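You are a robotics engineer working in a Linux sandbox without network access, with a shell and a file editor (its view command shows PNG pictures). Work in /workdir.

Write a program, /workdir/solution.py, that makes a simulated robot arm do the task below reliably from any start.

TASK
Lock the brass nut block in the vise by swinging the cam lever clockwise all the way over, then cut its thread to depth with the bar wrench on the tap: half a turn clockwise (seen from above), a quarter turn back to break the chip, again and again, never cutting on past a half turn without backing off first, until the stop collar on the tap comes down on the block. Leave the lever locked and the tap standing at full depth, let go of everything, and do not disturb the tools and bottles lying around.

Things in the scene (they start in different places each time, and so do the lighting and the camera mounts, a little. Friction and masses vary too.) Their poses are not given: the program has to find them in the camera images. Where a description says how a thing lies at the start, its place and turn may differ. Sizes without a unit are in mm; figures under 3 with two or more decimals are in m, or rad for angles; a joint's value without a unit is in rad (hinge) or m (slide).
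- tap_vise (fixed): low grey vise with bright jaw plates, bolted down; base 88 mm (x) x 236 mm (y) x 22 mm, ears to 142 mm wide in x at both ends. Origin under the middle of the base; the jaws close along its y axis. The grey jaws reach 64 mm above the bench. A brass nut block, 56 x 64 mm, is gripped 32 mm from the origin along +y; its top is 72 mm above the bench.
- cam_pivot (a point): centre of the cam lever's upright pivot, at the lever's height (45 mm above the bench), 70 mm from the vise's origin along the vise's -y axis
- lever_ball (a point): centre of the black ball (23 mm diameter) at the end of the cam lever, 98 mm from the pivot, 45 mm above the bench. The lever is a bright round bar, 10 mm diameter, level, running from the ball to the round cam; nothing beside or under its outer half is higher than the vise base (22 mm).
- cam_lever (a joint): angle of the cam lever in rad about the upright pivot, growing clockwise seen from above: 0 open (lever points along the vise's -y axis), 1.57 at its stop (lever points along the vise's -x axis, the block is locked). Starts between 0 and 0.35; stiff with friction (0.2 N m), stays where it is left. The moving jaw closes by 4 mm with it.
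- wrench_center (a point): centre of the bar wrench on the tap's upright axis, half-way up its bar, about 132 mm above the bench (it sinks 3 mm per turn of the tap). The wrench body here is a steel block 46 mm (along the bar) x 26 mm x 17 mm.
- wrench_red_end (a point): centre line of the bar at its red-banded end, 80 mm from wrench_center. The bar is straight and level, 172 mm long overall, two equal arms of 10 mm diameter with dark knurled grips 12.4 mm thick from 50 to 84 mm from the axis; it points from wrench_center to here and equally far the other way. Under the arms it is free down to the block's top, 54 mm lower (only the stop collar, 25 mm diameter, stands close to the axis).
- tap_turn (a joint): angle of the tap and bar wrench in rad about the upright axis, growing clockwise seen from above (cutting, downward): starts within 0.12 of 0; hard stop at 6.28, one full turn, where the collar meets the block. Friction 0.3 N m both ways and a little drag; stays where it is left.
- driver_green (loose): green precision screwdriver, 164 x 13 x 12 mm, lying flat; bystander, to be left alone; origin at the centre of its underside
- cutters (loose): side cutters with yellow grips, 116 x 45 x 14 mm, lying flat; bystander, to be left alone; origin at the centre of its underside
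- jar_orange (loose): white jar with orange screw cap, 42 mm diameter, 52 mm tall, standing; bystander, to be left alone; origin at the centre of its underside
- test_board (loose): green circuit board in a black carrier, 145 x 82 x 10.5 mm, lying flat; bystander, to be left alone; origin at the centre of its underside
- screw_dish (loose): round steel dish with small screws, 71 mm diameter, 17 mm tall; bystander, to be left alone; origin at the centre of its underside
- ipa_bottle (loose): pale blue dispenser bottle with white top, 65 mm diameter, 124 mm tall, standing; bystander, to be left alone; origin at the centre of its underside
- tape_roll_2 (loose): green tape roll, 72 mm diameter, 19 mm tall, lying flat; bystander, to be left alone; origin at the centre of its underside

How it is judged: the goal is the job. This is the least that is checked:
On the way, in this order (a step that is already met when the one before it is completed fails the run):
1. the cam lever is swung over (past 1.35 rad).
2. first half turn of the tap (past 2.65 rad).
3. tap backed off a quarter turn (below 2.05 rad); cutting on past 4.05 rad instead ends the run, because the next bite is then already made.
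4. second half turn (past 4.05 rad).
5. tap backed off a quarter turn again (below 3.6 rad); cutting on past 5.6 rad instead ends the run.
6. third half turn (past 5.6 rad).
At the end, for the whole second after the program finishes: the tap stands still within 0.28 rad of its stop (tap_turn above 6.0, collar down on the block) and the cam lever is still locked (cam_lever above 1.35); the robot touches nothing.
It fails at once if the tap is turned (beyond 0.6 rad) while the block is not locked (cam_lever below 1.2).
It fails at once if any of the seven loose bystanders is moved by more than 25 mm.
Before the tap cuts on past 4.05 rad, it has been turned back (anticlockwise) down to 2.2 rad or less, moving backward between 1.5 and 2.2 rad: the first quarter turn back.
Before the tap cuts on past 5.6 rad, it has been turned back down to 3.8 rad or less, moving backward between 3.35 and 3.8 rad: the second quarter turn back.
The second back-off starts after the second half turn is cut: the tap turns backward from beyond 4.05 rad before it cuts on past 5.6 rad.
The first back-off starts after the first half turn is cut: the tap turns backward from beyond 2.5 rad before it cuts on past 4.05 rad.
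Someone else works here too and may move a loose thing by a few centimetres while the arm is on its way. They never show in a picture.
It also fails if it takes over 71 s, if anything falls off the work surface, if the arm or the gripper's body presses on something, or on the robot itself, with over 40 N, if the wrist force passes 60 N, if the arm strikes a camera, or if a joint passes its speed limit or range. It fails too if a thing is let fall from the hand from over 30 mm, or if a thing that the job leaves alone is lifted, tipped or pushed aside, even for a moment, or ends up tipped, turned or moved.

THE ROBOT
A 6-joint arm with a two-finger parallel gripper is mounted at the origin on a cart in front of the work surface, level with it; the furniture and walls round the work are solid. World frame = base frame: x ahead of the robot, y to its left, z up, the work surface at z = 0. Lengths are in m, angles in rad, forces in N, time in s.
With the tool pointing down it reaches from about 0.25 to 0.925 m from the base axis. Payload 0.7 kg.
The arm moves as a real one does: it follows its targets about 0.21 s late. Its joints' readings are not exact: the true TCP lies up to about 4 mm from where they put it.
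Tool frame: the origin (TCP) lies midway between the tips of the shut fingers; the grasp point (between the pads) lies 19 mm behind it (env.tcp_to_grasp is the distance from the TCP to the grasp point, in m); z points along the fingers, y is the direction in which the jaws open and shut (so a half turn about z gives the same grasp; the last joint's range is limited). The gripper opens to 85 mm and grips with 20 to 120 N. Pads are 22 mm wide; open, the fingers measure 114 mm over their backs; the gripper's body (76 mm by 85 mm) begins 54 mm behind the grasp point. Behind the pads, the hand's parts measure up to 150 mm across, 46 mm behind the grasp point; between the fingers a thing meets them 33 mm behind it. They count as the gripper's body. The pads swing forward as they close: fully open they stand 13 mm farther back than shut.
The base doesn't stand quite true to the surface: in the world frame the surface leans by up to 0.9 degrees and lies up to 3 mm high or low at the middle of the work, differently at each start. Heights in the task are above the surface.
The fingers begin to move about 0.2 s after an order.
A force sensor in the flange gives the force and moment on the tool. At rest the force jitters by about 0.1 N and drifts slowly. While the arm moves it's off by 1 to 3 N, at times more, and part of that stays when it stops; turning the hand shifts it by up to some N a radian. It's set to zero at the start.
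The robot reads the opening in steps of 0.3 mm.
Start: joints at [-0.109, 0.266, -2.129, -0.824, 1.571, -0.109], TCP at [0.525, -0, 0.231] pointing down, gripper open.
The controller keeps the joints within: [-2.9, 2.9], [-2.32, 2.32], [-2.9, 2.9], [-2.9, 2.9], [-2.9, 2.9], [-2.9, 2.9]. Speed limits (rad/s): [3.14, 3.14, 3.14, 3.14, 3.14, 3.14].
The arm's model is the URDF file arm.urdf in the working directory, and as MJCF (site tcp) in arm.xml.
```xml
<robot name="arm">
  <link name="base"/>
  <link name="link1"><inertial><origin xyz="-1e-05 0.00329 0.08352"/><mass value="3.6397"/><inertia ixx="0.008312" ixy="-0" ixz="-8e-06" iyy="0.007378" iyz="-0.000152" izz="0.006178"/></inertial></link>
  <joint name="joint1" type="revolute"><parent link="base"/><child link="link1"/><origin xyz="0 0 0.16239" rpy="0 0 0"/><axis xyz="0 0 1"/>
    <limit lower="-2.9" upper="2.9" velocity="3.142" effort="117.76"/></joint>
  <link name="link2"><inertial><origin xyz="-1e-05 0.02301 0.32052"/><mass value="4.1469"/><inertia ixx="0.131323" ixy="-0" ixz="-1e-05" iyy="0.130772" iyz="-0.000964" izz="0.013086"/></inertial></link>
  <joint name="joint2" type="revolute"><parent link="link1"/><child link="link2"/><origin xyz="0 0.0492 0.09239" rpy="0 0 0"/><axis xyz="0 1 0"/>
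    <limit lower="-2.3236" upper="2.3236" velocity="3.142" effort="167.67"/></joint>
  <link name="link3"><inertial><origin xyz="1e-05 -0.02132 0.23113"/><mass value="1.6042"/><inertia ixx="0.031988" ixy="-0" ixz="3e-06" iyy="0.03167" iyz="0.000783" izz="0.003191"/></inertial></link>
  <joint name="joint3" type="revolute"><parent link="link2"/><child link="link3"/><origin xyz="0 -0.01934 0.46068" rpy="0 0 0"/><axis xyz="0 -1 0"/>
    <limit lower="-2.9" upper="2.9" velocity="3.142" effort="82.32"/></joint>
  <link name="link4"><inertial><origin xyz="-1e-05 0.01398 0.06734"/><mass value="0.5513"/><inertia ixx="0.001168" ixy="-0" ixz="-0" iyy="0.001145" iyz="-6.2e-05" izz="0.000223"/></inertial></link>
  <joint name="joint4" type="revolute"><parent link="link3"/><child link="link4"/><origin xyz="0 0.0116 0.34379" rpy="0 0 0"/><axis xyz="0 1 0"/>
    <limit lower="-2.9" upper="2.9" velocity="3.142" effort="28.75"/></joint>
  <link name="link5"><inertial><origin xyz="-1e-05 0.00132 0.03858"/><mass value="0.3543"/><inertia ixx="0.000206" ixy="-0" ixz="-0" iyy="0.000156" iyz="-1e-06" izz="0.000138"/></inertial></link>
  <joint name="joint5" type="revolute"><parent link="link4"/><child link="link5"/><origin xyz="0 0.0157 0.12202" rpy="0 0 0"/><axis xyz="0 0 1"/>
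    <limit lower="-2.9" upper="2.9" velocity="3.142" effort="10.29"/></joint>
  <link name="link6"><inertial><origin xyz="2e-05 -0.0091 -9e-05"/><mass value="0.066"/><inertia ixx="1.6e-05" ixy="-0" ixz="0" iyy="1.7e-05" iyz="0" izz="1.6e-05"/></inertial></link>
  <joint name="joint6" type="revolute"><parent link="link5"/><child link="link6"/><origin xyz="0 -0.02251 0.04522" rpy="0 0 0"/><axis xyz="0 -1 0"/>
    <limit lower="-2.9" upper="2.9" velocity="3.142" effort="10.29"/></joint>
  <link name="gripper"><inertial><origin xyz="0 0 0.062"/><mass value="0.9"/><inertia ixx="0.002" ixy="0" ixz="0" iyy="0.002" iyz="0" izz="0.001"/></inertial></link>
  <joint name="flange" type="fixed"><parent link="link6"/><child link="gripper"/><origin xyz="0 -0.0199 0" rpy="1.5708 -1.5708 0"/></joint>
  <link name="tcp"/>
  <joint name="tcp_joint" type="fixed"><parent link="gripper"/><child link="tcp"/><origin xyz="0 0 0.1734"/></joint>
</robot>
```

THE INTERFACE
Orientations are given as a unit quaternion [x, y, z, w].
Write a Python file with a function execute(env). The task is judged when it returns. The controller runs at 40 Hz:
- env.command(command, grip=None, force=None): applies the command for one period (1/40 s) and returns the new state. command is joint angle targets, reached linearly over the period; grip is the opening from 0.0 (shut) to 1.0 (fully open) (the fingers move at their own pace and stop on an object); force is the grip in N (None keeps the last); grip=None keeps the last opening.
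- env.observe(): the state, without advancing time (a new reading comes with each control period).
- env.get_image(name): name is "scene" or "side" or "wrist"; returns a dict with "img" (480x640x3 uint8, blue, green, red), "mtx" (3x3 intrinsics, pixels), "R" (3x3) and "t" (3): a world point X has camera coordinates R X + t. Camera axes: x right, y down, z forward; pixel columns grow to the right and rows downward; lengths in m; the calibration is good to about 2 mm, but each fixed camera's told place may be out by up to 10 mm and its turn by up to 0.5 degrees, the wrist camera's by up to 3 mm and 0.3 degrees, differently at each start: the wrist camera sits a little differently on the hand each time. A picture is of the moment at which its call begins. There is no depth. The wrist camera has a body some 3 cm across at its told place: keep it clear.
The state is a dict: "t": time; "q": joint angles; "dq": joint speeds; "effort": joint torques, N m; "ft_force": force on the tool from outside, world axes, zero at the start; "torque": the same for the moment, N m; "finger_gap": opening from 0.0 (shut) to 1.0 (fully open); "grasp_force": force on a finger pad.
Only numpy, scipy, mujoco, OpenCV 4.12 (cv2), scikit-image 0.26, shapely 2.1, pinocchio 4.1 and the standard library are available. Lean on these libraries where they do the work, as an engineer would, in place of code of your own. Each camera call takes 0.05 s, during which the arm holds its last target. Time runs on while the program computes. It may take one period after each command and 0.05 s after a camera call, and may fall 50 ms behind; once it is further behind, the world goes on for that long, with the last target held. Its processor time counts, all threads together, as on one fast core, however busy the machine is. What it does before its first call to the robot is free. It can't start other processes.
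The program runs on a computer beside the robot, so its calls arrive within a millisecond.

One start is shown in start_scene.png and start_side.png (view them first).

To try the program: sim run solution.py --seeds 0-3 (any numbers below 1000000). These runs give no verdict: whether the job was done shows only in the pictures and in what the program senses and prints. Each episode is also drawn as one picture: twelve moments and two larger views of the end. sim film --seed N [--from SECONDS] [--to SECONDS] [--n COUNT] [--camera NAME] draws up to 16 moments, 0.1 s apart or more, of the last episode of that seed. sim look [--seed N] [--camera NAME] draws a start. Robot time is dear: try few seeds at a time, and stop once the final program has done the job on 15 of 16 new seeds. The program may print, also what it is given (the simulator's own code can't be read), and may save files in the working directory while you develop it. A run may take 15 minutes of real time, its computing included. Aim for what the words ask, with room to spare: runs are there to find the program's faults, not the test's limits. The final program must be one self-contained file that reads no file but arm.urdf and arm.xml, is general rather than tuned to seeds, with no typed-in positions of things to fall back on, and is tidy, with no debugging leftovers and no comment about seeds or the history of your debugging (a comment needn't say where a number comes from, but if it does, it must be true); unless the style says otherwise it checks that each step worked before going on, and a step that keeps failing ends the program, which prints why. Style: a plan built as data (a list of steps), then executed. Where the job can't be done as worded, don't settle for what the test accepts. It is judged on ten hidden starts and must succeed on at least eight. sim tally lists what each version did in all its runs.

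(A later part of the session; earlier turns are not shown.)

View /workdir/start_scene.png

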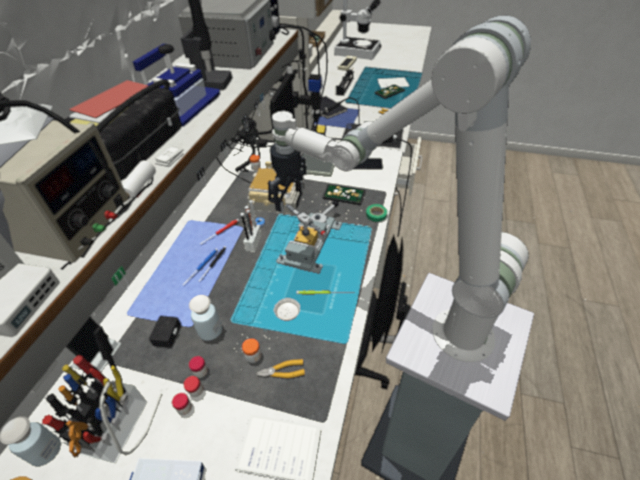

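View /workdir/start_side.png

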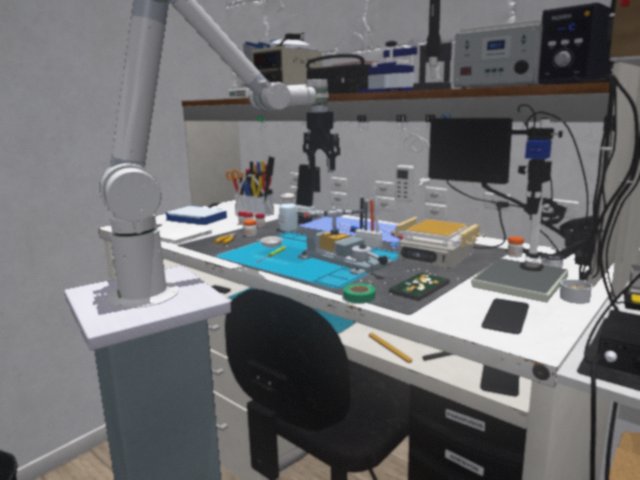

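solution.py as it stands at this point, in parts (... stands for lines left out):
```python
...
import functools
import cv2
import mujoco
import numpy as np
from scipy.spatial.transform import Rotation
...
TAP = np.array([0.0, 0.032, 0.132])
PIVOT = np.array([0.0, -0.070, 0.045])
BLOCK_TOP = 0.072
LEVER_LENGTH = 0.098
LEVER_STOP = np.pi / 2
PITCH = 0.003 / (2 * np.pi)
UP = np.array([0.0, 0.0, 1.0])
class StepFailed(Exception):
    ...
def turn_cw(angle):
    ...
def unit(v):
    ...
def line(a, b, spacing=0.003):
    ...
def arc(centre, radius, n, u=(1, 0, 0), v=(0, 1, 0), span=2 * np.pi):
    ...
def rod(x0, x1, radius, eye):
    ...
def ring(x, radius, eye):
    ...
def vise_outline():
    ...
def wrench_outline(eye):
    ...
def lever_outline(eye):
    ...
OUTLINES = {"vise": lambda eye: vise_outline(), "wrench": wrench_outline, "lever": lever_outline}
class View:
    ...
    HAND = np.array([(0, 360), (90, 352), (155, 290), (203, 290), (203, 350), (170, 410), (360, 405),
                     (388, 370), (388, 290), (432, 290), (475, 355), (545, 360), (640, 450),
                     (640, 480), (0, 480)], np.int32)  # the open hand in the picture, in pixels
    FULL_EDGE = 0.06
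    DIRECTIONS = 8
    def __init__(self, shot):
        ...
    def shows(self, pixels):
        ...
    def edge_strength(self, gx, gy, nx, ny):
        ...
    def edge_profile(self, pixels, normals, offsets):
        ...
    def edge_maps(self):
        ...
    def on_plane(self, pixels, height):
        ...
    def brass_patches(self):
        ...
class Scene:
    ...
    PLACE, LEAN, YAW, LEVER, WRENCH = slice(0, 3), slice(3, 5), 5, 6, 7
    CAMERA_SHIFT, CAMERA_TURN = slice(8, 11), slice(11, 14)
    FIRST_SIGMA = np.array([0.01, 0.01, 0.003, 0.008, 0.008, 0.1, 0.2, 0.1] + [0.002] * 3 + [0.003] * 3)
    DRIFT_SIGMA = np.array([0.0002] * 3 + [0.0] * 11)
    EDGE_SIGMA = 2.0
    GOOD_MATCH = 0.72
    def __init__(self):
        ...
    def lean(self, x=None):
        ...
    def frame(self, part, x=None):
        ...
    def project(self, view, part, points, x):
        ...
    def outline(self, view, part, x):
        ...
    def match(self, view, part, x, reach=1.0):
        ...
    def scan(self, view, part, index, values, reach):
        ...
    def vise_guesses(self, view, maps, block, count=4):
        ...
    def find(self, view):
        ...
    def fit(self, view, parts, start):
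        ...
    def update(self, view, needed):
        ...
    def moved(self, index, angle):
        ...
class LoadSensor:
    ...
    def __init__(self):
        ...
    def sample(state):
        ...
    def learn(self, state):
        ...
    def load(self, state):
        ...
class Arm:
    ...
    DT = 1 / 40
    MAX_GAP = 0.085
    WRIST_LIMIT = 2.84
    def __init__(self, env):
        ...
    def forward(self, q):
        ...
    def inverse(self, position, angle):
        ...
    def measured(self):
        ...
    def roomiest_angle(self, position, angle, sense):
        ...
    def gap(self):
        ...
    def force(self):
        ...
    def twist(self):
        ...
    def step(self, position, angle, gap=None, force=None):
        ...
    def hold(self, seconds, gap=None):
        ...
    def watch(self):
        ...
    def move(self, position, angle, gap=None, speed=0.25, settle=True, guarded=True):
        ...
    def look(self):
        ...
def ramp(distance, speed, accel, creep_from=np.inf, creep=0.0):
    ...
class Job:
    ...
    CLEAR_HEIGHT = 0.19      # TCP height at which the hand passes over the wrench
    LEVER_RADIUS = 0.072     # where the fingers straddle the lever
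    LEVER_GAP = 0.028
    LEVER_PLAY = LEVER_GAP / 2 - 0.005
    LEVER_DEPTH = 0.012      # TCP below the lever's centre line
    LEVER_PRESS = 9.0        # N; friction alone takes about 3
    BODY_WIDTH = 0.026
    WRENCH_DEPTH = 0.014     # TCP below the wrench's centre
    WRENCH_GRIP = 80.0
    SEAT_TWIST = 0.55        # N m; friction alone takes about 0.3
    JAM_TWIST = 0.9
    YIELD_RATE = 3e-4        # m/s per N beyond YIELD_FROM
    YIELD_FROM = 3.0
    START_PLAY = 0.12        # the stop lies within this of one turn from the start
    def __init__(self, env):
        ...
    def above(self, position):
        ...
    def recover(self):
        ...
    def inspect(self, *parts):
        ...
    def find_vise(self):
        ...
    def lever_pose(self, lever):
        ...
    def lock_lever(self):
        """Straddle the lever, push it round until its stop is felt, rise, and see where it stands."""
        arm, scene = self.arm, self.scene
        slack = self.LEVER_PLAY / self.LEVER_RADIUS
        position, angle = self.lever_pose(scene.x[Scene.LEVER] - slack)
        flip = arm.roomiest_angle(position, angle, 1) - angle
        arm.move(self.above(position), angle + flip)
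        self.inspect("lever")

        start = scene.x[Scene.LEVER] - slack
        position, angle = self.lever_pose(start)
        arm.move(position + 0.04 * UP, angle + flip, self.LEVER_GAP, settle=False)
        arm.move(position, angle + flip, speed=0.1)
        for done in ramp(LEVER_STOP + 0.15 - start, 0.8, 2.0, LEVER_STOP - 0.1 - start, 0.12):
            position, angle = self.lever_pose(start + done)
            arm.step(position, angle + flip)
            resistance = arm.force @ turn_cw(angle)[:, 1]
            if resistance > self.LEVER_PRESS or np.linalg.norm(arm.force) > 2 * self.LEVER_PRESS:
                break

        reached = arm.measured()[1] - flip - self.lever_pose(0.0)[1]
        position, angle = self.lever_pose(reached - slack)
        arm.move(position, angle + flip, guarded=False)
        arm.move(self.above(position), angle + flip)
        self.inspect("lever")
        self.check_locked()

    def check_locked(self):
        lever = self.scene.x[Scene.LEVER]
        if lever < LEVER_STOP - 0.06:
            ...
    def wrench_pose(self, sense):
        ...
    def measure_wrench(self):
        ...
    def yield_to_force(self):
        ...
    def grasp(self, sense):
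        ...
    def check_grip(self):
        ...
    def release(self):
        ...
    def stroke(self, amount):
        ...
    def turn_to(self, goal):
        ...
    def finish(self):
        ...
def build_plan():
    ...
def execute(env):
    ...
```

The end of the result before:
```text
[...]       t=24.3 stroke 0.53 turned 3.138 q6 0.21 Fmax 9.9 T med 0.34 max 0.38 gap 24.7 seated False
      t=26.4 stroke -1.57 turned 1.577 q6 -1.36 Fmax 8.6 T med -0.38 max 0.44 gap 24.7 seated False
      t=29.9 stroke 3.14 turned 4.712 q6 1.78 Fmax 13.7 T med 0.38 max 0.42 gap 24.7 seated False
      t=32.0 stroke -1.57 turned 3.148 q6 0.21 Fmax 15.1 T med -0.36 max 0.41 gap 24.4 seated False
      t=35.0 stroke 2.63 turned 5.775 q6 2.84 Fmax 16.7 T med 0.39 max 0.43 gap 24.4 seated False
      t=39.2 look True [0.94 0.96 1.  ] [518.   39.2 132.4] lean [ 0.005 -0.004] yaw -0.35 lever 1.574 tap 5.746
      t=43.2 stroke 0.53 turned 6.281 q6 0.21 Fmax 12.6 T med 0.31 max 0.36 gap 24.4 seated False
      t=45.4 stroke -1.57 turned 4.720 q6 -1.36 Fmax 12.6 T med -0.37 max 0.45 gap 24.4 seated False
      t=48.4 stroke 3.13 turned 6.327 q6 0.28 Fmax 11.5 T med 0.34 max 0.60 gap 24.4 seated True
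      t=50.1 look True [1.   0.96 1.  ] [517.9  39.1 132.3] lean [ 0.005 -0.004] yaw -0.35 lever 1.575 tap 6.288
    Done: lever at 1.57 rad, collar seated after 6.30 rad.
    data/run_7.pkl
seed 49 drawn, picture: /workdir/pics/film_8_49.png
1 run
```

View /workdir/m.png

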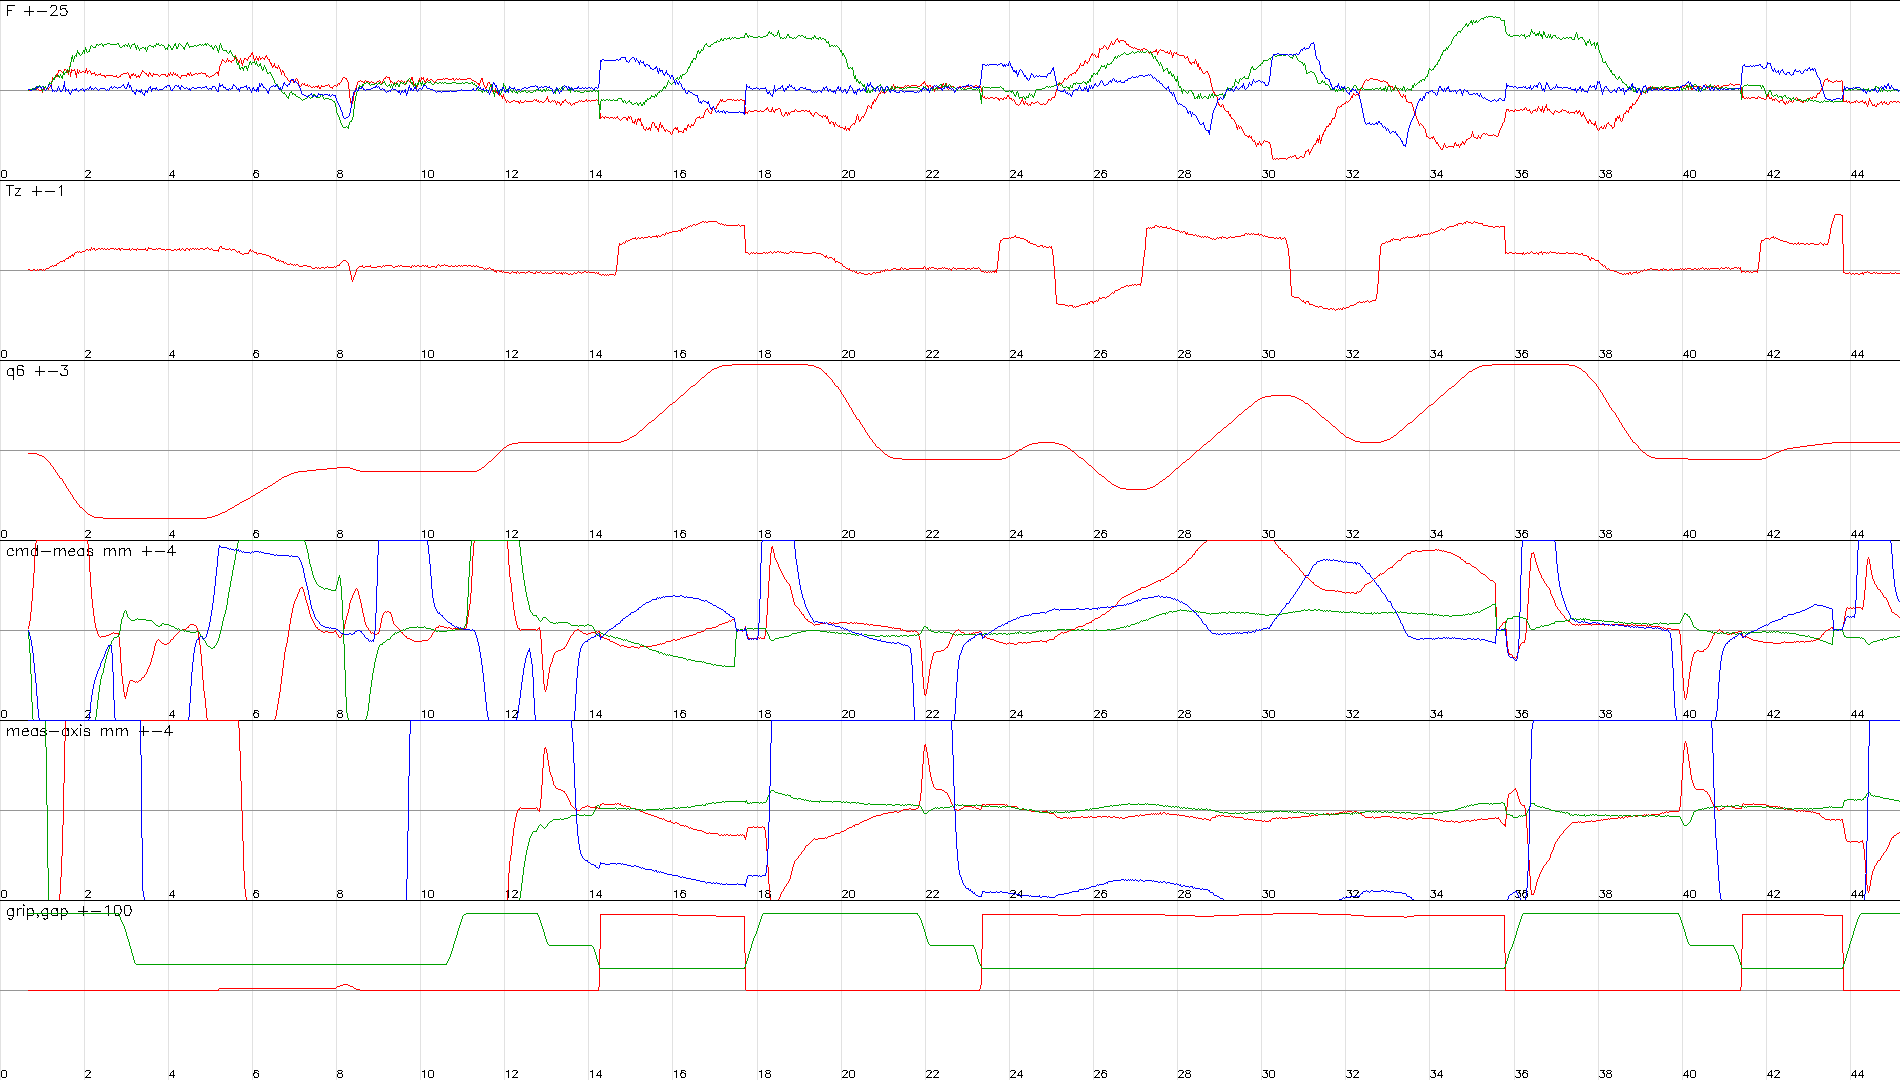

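```bash
cd /workdir; python3 - <<'E'
s=open('motion.py').read()
a='''        reached = arm.measured()[1] - flip - self.lever_pose(0.0)[1]
        position, angle = self.lever_pose(reached - slack)
        arm.move(position, angle + flip, guarded=False)
        arm.move(self.above(position), angle + flip)
'''
b='''        position, angle = arm.measured()
        position += self.LEVER_PLAY * turn_cw(angle - flip)[:, 1]
        arm.move(position, angle, guarded=False)
        arm.move(self.above(position), angle)
'''
assert a in s
open('motion.py','w').write(s.replace(a,b))
E
cat vis.py motion.py > solution.py
cat solution.py rec.py > dev.py; cat >> dev.py <<'E'
_n={'find':0,'upd':0,'grip':0}
_f=Scene.find
def _find(s,v):
    _n['find']+=1
    return _n['find']>1 and _f(s,v)
Scene.find=_find
_u=Scene.update
def _upd(s,v,n):
    _n['upd']+=1
    return _n['upd']!=4 and _u(s,v,n)
Scene.update=_upd
_g=Job.check_grip
def _grip(s):
    if not _n['grip'] and s.arm.twist<-.2 and s.turned<2.6:
        _n['grip']=1; raise StepFailed('injected')
    _g(s)
Job.check_grip=_grip
E
sim run dev.py --seeds 19; cat solution.py; awk 'length>110' solution.py; python3 -m pyflakes solution.py
```

```text
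seed 19: ran (51.73 s, 0.96 s of it while the program computed)
  peaks (forces smoothed over 0.04 s; joint_speed as a share of its limit): {'wrist_N': 17.97, 'joint_speed': 0.7}
  printed:
      t=1.9 look True [0.98 0.94 1.  ] [521.   -0.7 131.4] lean [ 0.002 -0.012] yaw 0.09 lever 0.255 tap -0.042
      t=3.5 look True [0.98 0.   0.99] [521.8  -2.  131.5] lean [ 0.001 -0.013] yaw 0.09 lever 0.256 tap -0.042
      t=11.6 look True [1.   0.98 0.98] [521.7  -2.2 131.7] lean [ 0.    -0.013] yaw 0.09 lever 1.569 tap -0.043
      t=13.9 look False [0.96 0.93 0.9 ] [521.7  -2.2 131.7] lean [ 0.    -0.013] yaw 0.09 lever 1.569 tap -0.043
      t=14.7 look True [0.96 0.95 0.94] [521.1  -1.7 131.4] lean [ 0.    -0.013] yaw 0.08 lever 1.569 tap -0.043
      t=20.9 stroke 3.15 turned 3.137 q6 0.54 Fmax 16.4 T med 0.39 max 0.42 gap 24.4 seated False
      t=21.8 stroke -1.57 turned 2.600 q6 -0.23 Fmax 9.6 T med -0.35 max 0.40 gap 24.4 seated False
    quarter turn back 1, attempt 1: injected
      t=23.9 look True [0.95 0.97 1.  ] [520.9  -1.5 131.3] lean [ 0.001 -0.013] yaw 0.08 lever 1.569 tap 2.515
      t=27.4 stroke -0.98 turned 1.573 q6 -1.03 Fmax 16.6 T med -0.35 max 0.41 gap 24.4 seated False
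      t=30.9 stroke 3.14 turned 4.702 q6 2.11 Fmax 18.5 T med 0.39 max 0.40 gap 24.4 seated False
      t=33.0 stroke -1.56 turned 3.140 q6 0.54 Fmax 11.8 T med -0.37 max 0.41 gap 24.4 seated False
      t=37.2 look True [0.96 0.97 0.96] [520.8  -1.5 131.1] lean [ 0.001 -0.014] yaw 0.08 lever 1.569 tap 3.117
      t=43.4 stroke 3.13 turned 6.281 q6 0.54 Fmax 13.9 T med 0.37 max 0.41 gap 24.4 seated False
      t=45.6 stroke -1.57 turned 4.720 q6 -1.03 Fmax 17.7 T med -0.36 max 0.41 gap 24.4 seated False
      t=48.8 stroke 3.13 turned 6.354 q6 0.64 Fmax 15.6 T med 0.33 max 0.62 gap 24.7 seated True
      t=50.4 look True [1.   0.97 1.  ] [520.7  -1.5 131.1] lean [ 0.001 -0.014] yaw 0.08 lever 1.570 tap 6.287
    Done: lever at 1.57 rad, collar seated after 6.33 rad.
    data/run_8.pkl
seed 19 drawn, picture: /workdir/pics/film_9_19.png
1 run
"""Lock a nut block with a cam lever, then tap it to depth: half a turn on, a quarter turn back.

The wrist camera locates the vise, the lever and the wrench by fitting their outlines to its
pictures. The lever is pushed round to its stop. The wrench is held by its body and turned with the
last joint, while the hand gives way to side forces. Units: m, rad, N, s.
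"""
import functools

import cv2
import mujoco
import numpy as np
from scipy.spatial.transform import Rotation

cv2.setNumThreads(1)

# Vise, in its own frame (m).
TAP = np.array([0.0, 0.032, 0.132])
PIVOT = np.array([0.0, -0.070, 0.045])
BLOCK_TOP = 0.072
LEVER_LENGTH = 0.098
LEVER_STOP = np.pi / 2
PITCH = 0.003 / (2 * np.pi)
UP = np.array([0.0, 0.0, 1.0])


class StepFailed(Exception):
    """A step did not have the effect it was meant to have."""


def turn_cw(angle):
    """Rotation about z, clockwise seen from above."""
    c, s = np.cos(angle), np.sin(angle)
    return np.array([[c, s, 0.0], [-s, c, 0.0], [0.0, 0.0, 1.0]])


def unit(v):
    return v / np.linalg.norm(v, axis=-1, keepdims=True)


# ------------------------------------------------------------------ outlines
# An outline is an (n, 6) array of edge points and their tangents. `eye` is the
# camera's place in the part's frame, which decides where round parts end.

def line(a, b, spacing=0.003):
    a, b = np.array(a, float), np.array(b, float)
    n = max(2, round(np.linalg.norm(b - a) / spacing))
    along = (np.arange(n)[:, None] + 0.5) / n
    return np.hstack([a + along * (b - a), np.tile(unit(b - a), (n, 1))])


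def arc(centre, radius, n, u=(1, 0, 0), v=(0, 1, 0), span=2 * np.pi):
    a = ((np.arange(n)[:, None] + 0.5) / n - 0.5) * span
    c, s = np.cos(a), np.sin(a)
    return np.hstack([centre + radius * (c * u + s * v), c * v - s * u])


def rod(x0, x1, radius, eye):
    """The two visible sides of a rod along x."""
    side = radius * unit(np.cross([1.0, 0.0, 0.0], eye))
    return np.vstack([line(k * side + [x0, 0, 0], k * side + [x1, 0, 0], 0.002) for k in (1, -1)])


def ring(x, radius, eye):
    """The near part of a ring round a rod along x."""
    near = unit(eye * [0, 1, 1])
    return arc(np.array([x, 0, 0]), radius, 5, near, np.cross([1.0, 0.0, 0.0], near), 1.8)


@functools.cache
def vise_outline():
    edges = [arc(np.array([0.0, PIVOT[1], 0.0555]), 0.010, 24)]
    for i in (1, -1):
        edges.append(line([i * 0.028, 0.003, BLOCK_TOP], [i * 0.028, 0.061, BLOCK_TOP]))
        edges.append(line([-0.025, TAP[1] + i * 0.032, BLOCK_TOP], [0.025, TAP[1] + i * 0.032, BLOCK_TOP]))
        for j in (1, -1):
            edges.append(arc(np.array([i * 0.020, TAP[1] + j * 0.024, BLOCK_TOP]), 0.003, 10))
            edges.append(arc(np.array([i * 0.058, j * 0.099, 0.0185]), 0.0064, 12))
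    return np.vstack(edges)


def wrench_outline(eye):
    """x runs along the bar; the two arms are alike."""
    edges = []
    for k in (1, -1):
        edges += [ring(k * 0.030, 0.008, eye), rod(k * 0.033, k * 0.049, 0.005, eye),
                  rod(k * 0.051, k * 0.083, 0.0062, eye), ring(k * 0.084, 0.0062, eye)]
    return np.vstack(edges)


def lever_outline(eye):
    """x points from the pivot to the ball."""
    ball = np.array([LEVER_LENGTH, 0.0, 0.0])
    sight = unit(eye - ball)
    side = unit(np.cross(sight, [1.0, 0.0, 0.0]))
    return np.vstack([rod(0.036, 0.085, 0.005, eye), arc(ball, 0.0115, 24, np.cross(side, sight), side, 5.0)])


OUTLINES = {"vise": lambda eye: vise_outline(), "wrench": wrench_outline, "lever": lever_outline}


# -------------------------------------------------------------------- vision

class View:
    """One wrist picture, taken with the hand open, and its colour gradients."""

    HAND = np.array([(0, 360), (90, 352), (155, 290), (203, 290), (203, 350), (170, 410), (360, 405),
                     (388, 370), (388, 290), (432, 290), (475, 355), (545, 360), (640, 450),
                     (640, 480), (0, 480)], np.int32)  # the open hand in the picture, in pixels
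    FULL_EDGE = 0.06
    DIRECTIONS = 8

    def __init__(self, shot):
        self.K, self.R, self.t = shot["mtx"], shot["R"], shot["t"]
        self.eye = -self.R.T @ self.t
        self.img = cv2.GaussianBlur(shot["img"], (0, 0), 0.8)
        log = cv2.log(self.img.astype(np.float32) + 25)
        self.gx = cv2.Sobel(log, cv2.CV_32F, 1, 0, scale=1 / 8)
        self.gy = cv2.Sobel(log, cv2.CV_32F, 0, 1, scale=1 / 8)
        self.free = cv2.fillPoly(np.ones(log.shape[:2], np.uint8), [self.HAND], 0) > 0

    def shows(self, pixels):
        h, w = self.free.shape
        u, v = np.round(pixels).astype(int).T
        inside = (u > 4) & (u < w - 5) & (v > 4) & (v < h - 5)
        return inside & self.free[v.clip(0, h - 1), u.clip(0, w - 1)]

    def edge_strength(self, gx, gy, nx, ny):
        """How much of an edge with normal (nx, ny) the gradients show; 1 is a clear edge."""
        across = np.linalg.norm(gx * nx + gy * ny, axis=-1)
        along = np.linalg.norm(gx * ny - gy * nx, axis=-1)
        return np.maximum(across - along, 0) / self.FULL_EDGE

    def edge_profile(self, pixels, normals, offsets):
        """Edge strength at each outline point, at the given offsets along its normal."""
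        at = (pixels[:, None] + offsets[:, None] * normals[:, None]).astype(np.float32)
        gx, gy = (cv2.remap(g, at, None, cv2.INTER_LINEAR) for g in (self.gx, self.gy))
        return self.edge_strength(gx, gy, *normals.T[:, :, None, None])

    def edge_maps(self):
        """For each direction of the normal, the strength of the edges near each pixel."""
        angles = np.arange(self.DIRECTIONS, dtype=np.float32) * np.pi / self.DIRECTIONS
        maps = (self.edge_strength(self.gx, self.gy, np.cos(a), np.sin(a)).clip(0, 1) for a in angles)
        return np.stack([cv2.blur(cv2.dilate(m, np.ones((3, 3))), (3, 3)) for m in maps])

    def on_plane(self, pixels, height):
        rays = np.c_[pixels, np.ones(len(pixels))] @ np.linalg.inv(self.K).T @ self.R
        return self.eye + rays * (height - self.eye[2]) / rays[:, 2:]

    def brass_patches(self):
        """World places of the brass-coloured patches, those nearest the picture's middle first."""
        brass = cv2.inRange(cv2.cvtColor(self.img, cv2.COLOR_BGR2HSV), (10, 50, 40), (32, 255, 255))
        joined = cv2.morphologyEx(brass * self.free, cv2.MORPH_CLOSE, np.ones((45, 45)))
        stats, centres = cv2.connectedComponentsWithStats(joined)[2:]
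        centres = centres[1:][stats[1:, cv2.CC_STAT_AREA] > 400]
        order = np.argsort(np.linalg.norm(centres - self.K[:2, 2], axis=1))
        return self.on_plane(centres[order], BLOCK_TOP)


class Scene:
    """Estimate of the vise, its two moving parts and the camera's mounting error.

    Each picture refines it: the parts' outlines are fitted to the picture's edges, with the
    estimate so far as the prior (an iterated Kalman filter). Angles grow clockwise.
    """

    PLACE, LEAN, YAW, LEVER, WRENCH = slice(0, 3), slice(3, 5), 5, 6, 7
    CAMERA_SHIFT, CAMERA_TURN = slice(8, 11), slice(11, 14)
    FIRST_SIGMA = np.array([0.01, 0.01, 0.003, 0.008, 0.008, 0.1, 0.2, 0.1] + [0.002] * 3 + [0.003] * 3)
    DRIFT_SIGMA = np.array([0.0002] * 3 + [0.0] * 11)
    EDGE_SIGMA = 2.0
    GOOD_MATCH = 0.72

    def __init__(self):
        self.x = np.zeros(14)
        self.cov = np.diag(self.FIRST_SIGMA ** 2)
        self.wrench_start = None

    def lean(self, x=None):
        return cv2.Rodrigues(np.r_[(self.x if x is None else x)[self.LEAN], 0.0])[0]

    def frame(self, part, x=None):
        """World rotation and origin of a part."""
        x = self.x if x is None else x
        R = self.lean(x) @ turn_cw(x[self.YAW])
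        origin = x[self.PLACE] - R @ TAP
        if part == "lever":
            return R @ turn_cw(np.pi / 2 + x[self.LEVER]), origin + R @ PIVOT
        if part == "wrench":
            turned = 0.0 if self.wrench_start is None else x[self.WRENCH] - self.wrench_start
            return R @ turn_cw(x[self.WRENCH] - x[self.YAW]), origin + R @ (TAP - PITCH * turned * UP)
        return R, origin

    def project(self, view, part, points, x):
        R, origin = self.frame(part, x)
        seen = (points @ R.T + origin) @ view.R.T + view.t
        seen = (seen @ cv2.Rodrigues(x[self.CAMERA_TURN])[0].T + x[self.CAMERA_SHIFT]) @ view.K.T
        return seen[:, :2] / seen[:, 2:]

    def outline(self, view, part, x):
        """Points, pixels and pixel normals of the visible outline of a part."""
        R, origin = self.frame(part, x)
        edges = OUTLINES[part](R.T @ (view.eye - origin))
        points = edges[:, :3]
        pixels = self.project(view, part, points, x)
        tangents = unit(self.project(view, part, points + 1e-4 * edges[:, 3:], x) - pixels)
        keep = view.shows(pixels)
        if part != "wrench" and self.wrench_start is not None:
            R_wrench, centre = self.frame("wrench", x)
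            a = np.abs((view.on_plane(pixels, centre[2]) - centre) @ R_wrench)
            keep &= (a[:, 0] > 0.09) | (a[:, 1] > np.where(a[:, 0] < 0.032, 0.018, 0.009))
        return points[keep], pixels[keep], tangents[keep] @ [[0, 1], [-1, 0]]

    def match(self, view, part, x, reach=1.0):
        """Share of a part's visible outline that has an edge within `reach` pixels."""
        _, pixels, normals = self.outline(view, part, x)
        if len(pixels) < 25:
            return 0.0
        strength = view.edge_profile(pixels, normals, np.arange(-reach, reach + 0.1)).max(axis=1)
        return np.minimum(strength, 1).mean()

    def scan(self, view, part, index, values, reach):
        """Set one angle to the value at which the part matches the picture best."""
        trials = np.tile(self.x, (len(values), 1))
        trials[:, index] = values
        self.moved(index, max(trials, key=lambda x: self.match(view, part, x, reach))[index])

    def vise_guesses(self, view, maps, block, count=4):
        """The best of all turns of the vise, with its block anywhere near the given place."""
        steps = np.arange(-0.024, 0.0241, 0.002)
        shifts = np.stack(np.meshgrid(steps, steps, [0.0]), axis=-1).reshape(-1, 3)
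        guesses = []
        for yaw in np.arange(-np.pi, np.pi, 0.04):
            x = np.zeros_like(self.x)
            x[self.PLACE], x[self.YAW] = [block[0], block[1], TAP[2]], yaw
            points, pixels, normals = self.outline(view, "vise", x)
            slopes = [self.project(view, "vise", points + 0.001 * axis, x) - pixels
                      for axis in turn_cw(yaw)[:2]]
            u, v = (np.rint(pixels.T[:, None] + shifts[:, :2] / 0.001 @ np.transpose(slopes, (2, 0, 1)))
                    .astype(int))
            direction = np.rint(np.arctan2(normals[:, 1], normals[:, 0]) / np.pi * len(maps)).astype(int)
            score = maps[direction % len(maps), v.clip(0, maps.shape[1] - 1), u.clip(0, maps.shape[2] - 1)].sum(1)
            x[self.PLACE] += shifts[score.argmax()]
            guesses.append((score.max(), x))
        return [x for _, x in sorted(guesses, key=lambda g: -g[0])[:count]]

    def find(self, view):
        """First estimate: the vise round a brass patch, then the turns of the wrench and the lever."""
        maps = view.edge_maps()
        for block in view.brass_patches()[:3]:
            self.wrench_start = None
            fits = [self.fit(view, ["vise"], x)[0] for x in self.vise_guesses(view, maps, block)]
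            self.x = max(fits, key=lambda x: self.match(view, "vise", x))
            self.scan(view, "wrench", self.WRENCH, np.arange(0, np.pi, 0.02), 2)
            self.wrench_start = self.x[self.WRENCH]
            self.scan(view, "lever", self.LEVER, np.arange(-0.1, 1.7, 0.015), 1)
            if self.update(view, ["vise", "wrench"]):
                self.wrench_start = self.x[self.WRENCH]
                return True
        return False

    def fit(self, view, parts, start):
        """The estimate and its covariance after fitting the given parts to a picture."""
        prior = np.linalg.inv(self.cov + np.diag(self.DRIFT_SIGMA ** 2))
        x = start.copy()
        for reach in (6, 5, 4, 3, 2, 2):
            offsets = np.arange(-reach, reach + 0.1, 0.25)
            information, pull = prior.copy(), prior @ (start - x)
            for part in parts:
                points, pixels, normals = self.outline(view, part, x)
                if len(points) == 0:
                    continue
                profile = view.edge_profile(pixels, normals, offsets)
                best = (profile * np.exp(-0.5 * (offsets / reach) ** 2)).argmax(axis=1)
                miss = offsets[best]
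                strength = np.minimum(profile[np.arange(len(best)), best], 1)
                weight = strength ** 2 / (1 + (2 * miss / reach) ** 2) / self.EDGE_SIGMA ** 2
                J = np.stack([np.sum((self.project(view, part, points, x + d) - pixels) * normals, axis=1)
                              for d in 1e-6 * np.eye(len(x))], axis=1) / 1e-6
< truncated lines 303-338 >
...np.array([1.0, np.cos(angle) - 1, np.sin(angle)]), np.r_[state["ft_force"], state["torque"][2]]

    def learn(self, state):
        basis, reading = self.sample(state)
        self.normal += np.outer(basis, basis)
        self.sums += np.outer(basis, reading)

    def load(self, state):
        basis, reading = self.sample(state)
        return reading - basis @ np.linalg.solve(self.normal, self.sums)


class Arm:
    """Moves the downward-pointing hand. Its pose is a TCP position and a clockwise angle."""

    DT = 1 / 40
    MAX_GAP = 0.085
    WRIST_LIMIT = 2.84

    def __init__(self, env):
        self.env = env
        self.model = mujoco.MjModel.from_xml_path("arm.xml")
        self.data = mujoco.MjData(self.model)
        self.state = env.observe()
        self.q = np.array(self.state["q"], float)
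        self.lean = np.eye(3)
        self.position, self.angle = self.measured()
        self.sensor = LoadSensor()

    def forward(self, q):
        self.data.qpos[:] = q
        mujoco.mj_kinematics(self.model, self.data)
        site = self.data.site("tcp")
        return site.xpos.copy(), site.xmat.reshape(3, 3).copy()

    def inverse(self, position, angle):
        """Joint angles for a pose; the last joint follows the angle without wrapping."""
        goal = self.lean @ turn_cw(angle) @ np.diag([1.0, -1.0, -1.0])
        q, J = self.q.copy(), np.zeros((6, 6))
        q[5] = q[0] + angle
        for _ in range(40):
            p, R = self.forward(q)
            error = np.r_[position - p, Rotation.from_matrix(goal @ R.T).as_rotvec()]
            if np.abs(error).max() < 1e-6:
                return q
            mujoco.mj_comPos(self.model, self.data)
            mujoco.mj_jacSite(self.model, self.data, J[:3], J[3:], self.model.site("tcp").id)
            step = np.linalg.solve(J, error)
            q += step / max(1.0, np.abs(step).max() / 0.3)
        raise StepFailed(f"{position.round(3)} is out of reach")

    def measured(self):
        q = self.state["q"]
        position, R = self.forward(q)
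        rough = q[5] - q[0]
        heading = turn_cw(-rough) @ self.lean.T @ R[:, 0]
        return position, rough - np.arctan2(heading[1], heading[0])

    def roomiest_angle(self, position, angle, sense):
        """Of the angles that give the same grasp, the one with most room to turn (+1 clockwise)."""
        wrist = self.inverse(position, angle)[5]
        return angle - sense * np.pi * np.floor((sense * wrist + self.WRIST_LIMIT - 0.02) / np.pi)

    @property
    def gap(self):
        return self.state["finger_gap"] * self.MAX_GAP

    @property
    def force(self):
        return self.sensor.load(self.state)[:3]

    @property
    def twist(self):
        """Clockwise moment that the hand applies."""
        return self.sensor.load(self.state)[3]

    def step(self, position, angle, gap=None, force=None):
        q = self.inverse(position, angle)
        if np.abs(q[5]) > self.WRIST_LIMIT + 0.04:
            raise StepFailed("the wrist would pass its limit")
        self.q, self.position, self.angle = q, np.array(position), angle
        self.state = self.env.command(q, None if gap is None else gap / self.MAX_GAP, force)

    def hold(self, seconds, gap=None):
        for _ in range(round(seconds / self.DT)):
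            self.step(self.position, self.angle, gap)

    def watch(self):
        """In free space: stop if the hand has run into something, else learn the sensor's offset."""
        if np.linalg.norm(self.force) > 15:
            self.step(*self.measured())
            raise StepFailed("the hand ran into something")
        self.sensor.learn(self.state)

    def move(self, position, angle, gap=None, speed=0.25, settle=True, guarded=True):
        """Straight move. It is unguarded only where it leads away from a contact."""
        p0, a0 = self.position, self.angle
        seconds = 0.25 + 1.5 * max(np.linalg.norm(position - p0) / speed, abs(angle - a0) / 2.6)
        periods = int(seconds / self.DT)
        for i in range(1, periods + (30 if settle else 1)):
            u = min(i / periods, 1.0)
            u = u * u * (3 - 2 * u)
            self.step(p0 + u * (position - p0), a0 + u * (angle - a0), gap)
            if guarded:
                self.watch()
            if i > periods + 8 and np.abs(self.state["dq"]).max() < 0.02:
                break

    def look(self):
        for _ in range(60):
            if self.state["finger_gap"] > 0.97:
                return View(self.env.get_image("wrist"))
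            self.hold(self.DT, self.MAX_GAP)
        raise StepFailed("the hand does not open")


def ramp(distance, speed, accel, creep_from=np.inf, creep=0.0):
    """Progress in each period along a stroke that slows to a creep from a given point on."""
    done = v = 0.0
    while done < distance:
        v = min(speed, v + accel * Arm.DT, np.sqrt(2 * accel * (distance - done)),
                np.sqrt(creep ** 2 + 2 * accel * max(creep_from - done, 0.0)))
        done = min(distance, done + v * Arm.DT)
        yield done


# ------------------------------------------------------------------------ job

class Job:
    """The steps of the plan. Each checks its own effect and can be repeated after `recover`."""

    CLEAR_HEIGHT = 0.19      # TCP height at which the hand passes over the wrench
    LEVER_RADIUS = 0.072     # where the fingers straddle the lever
    LEVER_GAP = 0.028
    LEVER_PLAY = LEVER_GAP / 2 - 0.005
    LEVER_DEPTH = 0.012      # TCP below the lever's centre line
    LEVER_PRESS = 9.0        # N; friction alone takes about 3
    BODY_WIDTH = 0.026
    WRENCH_DEPTH = 0.014     # TCP below the wrench's centre
    WRENCH_GRIP = 80.0
    SEAT_TWIST = 0.55        # N m; friction alone takes about 0.3
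    JAM_TWIST = 0.9
    YIELD_RATE = 3e-4        # m/s per N beyond YIELD_FROM
    YIELD_FROM = 3.0
    START_PLAY = 0.12        # the stop lies within this of one turn from the start

    def __init__(self, env):
        self.arm = Arm(env)
        self.scene = Scene()
        self.holding = False
        self.seated = False
        self.turned = 0.0

    def above(self, position):
        return np.r_[position[:2], self.CLEAR_HEIGHT]

    def recover(self):
        """Let go and rise."""
        self.release()
        arm = self.arm
        if arm.position[2] < self.CLEAR_HEIGHT - 0.005:
            arm.move(self.above(arm.position), arm.angle, guarded=False)

    def inspect(self, *parts):
        """Update the estimate from a picture, shifting the hand if the parts are not seen well."""
        arm = self.arm
        home = arm.position
        for shift in ([0, 0, 0], [-0.025, 0.02, 0.03], [0.0, -0.03, 0.03]):
            if any(shift):
                arm.move(home + shift, arm.angle)
            view = arm.look()
            if "lever" in parts:
                self.scene.scan(view, "lever", Scene.LEVER, np.arange(-0.1, 1.7, 0.03), 2)
            if self.scene.update(view, parts):
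                return
        raise StepFailed(f"cannot make out the {' and the '.join(parts)}")

    def find_vise(self):
        arm = self.arm
        home = arm.position
        for shift in ([0, 0, 0], [-0.03, -0.05, 0.03], [-0.03, 0.05, 0.03]):
            if any(shift):
                arm.move(home + shift, arm.angle)
            if self.scene.find(arm.look()):
                return
        arm.move(home, arm.angle)
        raise StepFailed("no vise with a wrench on it is in sight")

    # ---- lever

    def lever_pose(self, lever):
        """Hand pose astride the lever, with the pushing pad against it."""
        x = self.scene.x.copy()
        x[Scene.LEVER] = lever
        R, pivot = self.scene.frame("lever", x)
        position = pivot + R @ [self.LEVER_RADIUS, -self.LEVER_PLAY, -self.LEVER_DEPTH]
        return position, x[Scene.YAW] + lever + np.pi / 2

    def lock_lever(self):
        """Straddle the lever, push it round until its stop is felt, rise, and see where it stands."""
        arm, scene = self.arm, self.scene
        slack = self.LEVER_PLAY / self.LEVER_RADIUS
        position, angle = self.lever_pose(scene.x[Scene.LEVER] - slack)
        flip = arm.roomiest_angle(position, angle, 1) - angle
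        arm.move(self.above(position), angle + flip)
        self.inspect("lever")

        start = scene.x[Scene.LEVER] - slack
        position, angle = self.lever_pose(start)
        arm.move(position + 0.04 * UP, angle + flip, self.LEVER_GAP, settle=False)
        arm.move(position, angle + flip, speed=0.1)
        for done in ramp(LEVER_STOP + 0.15 - start, 0.8, 2.0, LEVER_STOP - 0.1 - start, 0.12):
            position, angle = self.lever_pose(start + done)
            arm.step(position, angle + flip)
            resistance = arm.force @ turn_cw(angle)[:, 1]
            if resistance > self.LEVER_PRESS or np.linalg.norm(arm.force) > 2 * self.LEVER_PRESS:
                break

        position, angle = arm.measured()
        position += self.LEVER_PLAY * turn_cw(angle - flip)[:, 1]
        arm.move(position, angle, guarded=False)
        arm.move(self.above(position), angle)
        self.inspect("lever")
        self.check_locked()

    def check_locked(self):
        lever = self.scene.x[Scene.LEVER]
        if lever < LEVER_STOP - 0.06:
            raise StepFailed(f"the lever stands at {lever:.2f} rad, short of its stop")

    # ---- wrench

    def wrench_pose(self, sense):
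        R, centre = self.scene.frame("wrench")
        position = centre - self.WRENCH_DEPTH * R[:, 2]
        return position, self.arm.roomiest_angle(position, self.scene.x[Scene.WRENCH], sense)

    def measure_wrench(self):
        self.inspect("vise", "wrench")
        self.turned = self.scene.x[Scene.WRENCH] - self.scene.wrench_start

    def yield_to_force(self):
        """This period's shift of the hand, giving way to the force on it."""
        force = self.arm.force
        size = np.linalg.norm(force)
        if size > 40:
            raise StepFailed("the wrench pushes hard on the hand")
        return force * (1 - self.YIELD_FROM / max(size, self.YIELD_FROM)) * self.YIELD_RATE * Arm.DT

    def grasp(self, sense):
        """Take a new hold of the wrench's body, with room to turn in the given sense."""
        arm = self.arm
        self.recover()
        position, angle = self.wrench_pose(sense)
        arm.move(self.above(position), angle)
        self.measure_wrench()
        arm.lean = self.scene.lean()
        position, angle = self.wrench_pose(sense)
        if abs(angle - arm.angle) > 0.2 or np.linalg.norm((position - arm.position)[:2]) > 0.005:
            arm.move(self.above(position), angle)
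        arm.move(position, angle, self.BODY_WIDTH + 0.024, speed=0.15)
        self.holding = True
        firm = 0
        for _ in range(100):
            arm.step(arm.position + self.yield_to_force(), arm.angle, 0.0, self.WRENCH_GRIP)
            firm = firm + 1 if arm.state["grasp_force"] > self.WRENCH_GRIP / 2 else 0
            if firm > 8:
                break
        self.check_grip()

    def check_grip(self):
        arm = self.arm
        if abs(arm.gap - self.BODY_WIDTH) > 0.004 or arm.state["grasp_force"] < self.WRENCH_GRIP / 4:
            raise StepFailed(f"the wrench is not held square (gap {arm.gap * 1000:.1f} mm)")

    def release(self):
        if self.holding:
            self.holding = False
            self.scene.moved(Scene.WRENCH, self.scene.wrench_start + self.turned)
            self.arm.step(*self.arm.measured())
            self.arm.hold(0.5, Arm.MAX_GAP)

    def stroke(self, amount):
        """Turn the held wrench, following the thread down or up, until done or the collar seats."""
        arm = self.arm
        sense, first = np.sign(amount), arm.angle
        offset = self.turned - first
        stop_zone = 2 * np.pi - self.START_PLAY - 0.08 - self.turned if sense > 0 else np.inf
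        progress = list(ramp(abs(amount), 1.2, 2.5, stop_zone, 0.18))
        for done in progress + [abs(amount)] * 16:
            angle = first + sense * done
            sink = PITCH * (angle - arm.angle) * arm.lean[:, 2]
            arm.step(arm.position - sink + self.yield_to_force(), angle)
            self.turned = offset + arm.measured()[1]
            self.check_grip()
            if done > stop_zone and arm.twist > self.SEAT_TWIST:
                self.seated = True
                return
            if abs(arm.twist) > self.JAM_TWIST:
                raise StepFailed(f"the tap jams {self.turned:.2f} rad from its start")

    def turn_to(self, goal):
        """Turn the tap to `goal` rad from its start, taking a new hold whenever the wrist runs out."""
        arm, limit = self.arm, Arm.WRIST_LIMIT
        while not self.seated and abs(goal - self.turned) > 0.05:
            sense = np.sign(goal - self.turned)
            fits = abs(arm.q[5] + goal - self.turned) < limit
            better_hold = sense * arm.q[5] - np.pi > 0.03 - limit
            if not self.holding or (better_hold and not fits):
                self.grasp(sense)
            wrist, before = arm.q[5], self.turned
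            self.stroke(np.clip(wrist + goal - before, -limit, limit) - wrist)
            if not self.seated and abs(self.turned - before) < 0.01:
                raise StepFailed("the wrist does not turn")

    def finish(self):
        """Let go, and see that the tap is at depth and the lever still locked."""
        self.recover()
        self.measure_wrench()
        if not self.seated or self.turned < 2 * np.pi - self.START_PLAY - 0.05:
            raise StepFailed(f"the collar is not down after {self.turned:.2f} rad")
        self.check_locked()


# ----------------------------------------------------------------------- plan

def build_plan():
    """Steps as (name, action, arguments). Turns that come after the collar has seated do nothing."""
    plan = [("find the vise", Job.find_vise, ()), ("lock the cam lever", Job.lock_lever, ())]
    for bite in range(1, 5):
        depth = np.pi + (bite - 1) * np.pi / 2
        if bite > 1:
            plan.append((f"quarter turn back {bite - 1}", Job.turn_to, (depth - np.pi,)))
        plan.append((f"half turn {bite}", Job.turn_to, (depth,)))
    return plan + [("let go and check", Job.finish, ())]


def execute(env):
    job = Job(env)
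    for name, action, arguments in build_plan():
        for attempt in range(1, 4):
            try:
                if attempt > 1:
                    job.recover()
                action(job, *arguments)
                break
            except StepFailed as reason:
                print(f"{name}, attempt {attempt}: {reason}")
        else:
            job.recover()
            print(f"Stopped: '{name}' keeps failing.")
            return
    print(f"Done: lever at {job.scene.x[Scene.LEVER]:.2f} rad, collar seated after {job.turned:.2f} rad.")
            score = maps[direction % len(maps), v.clip(0, maps.shape[1] - 1), u.clip(0, maps.shape[2] - 1)].sum(1)
```

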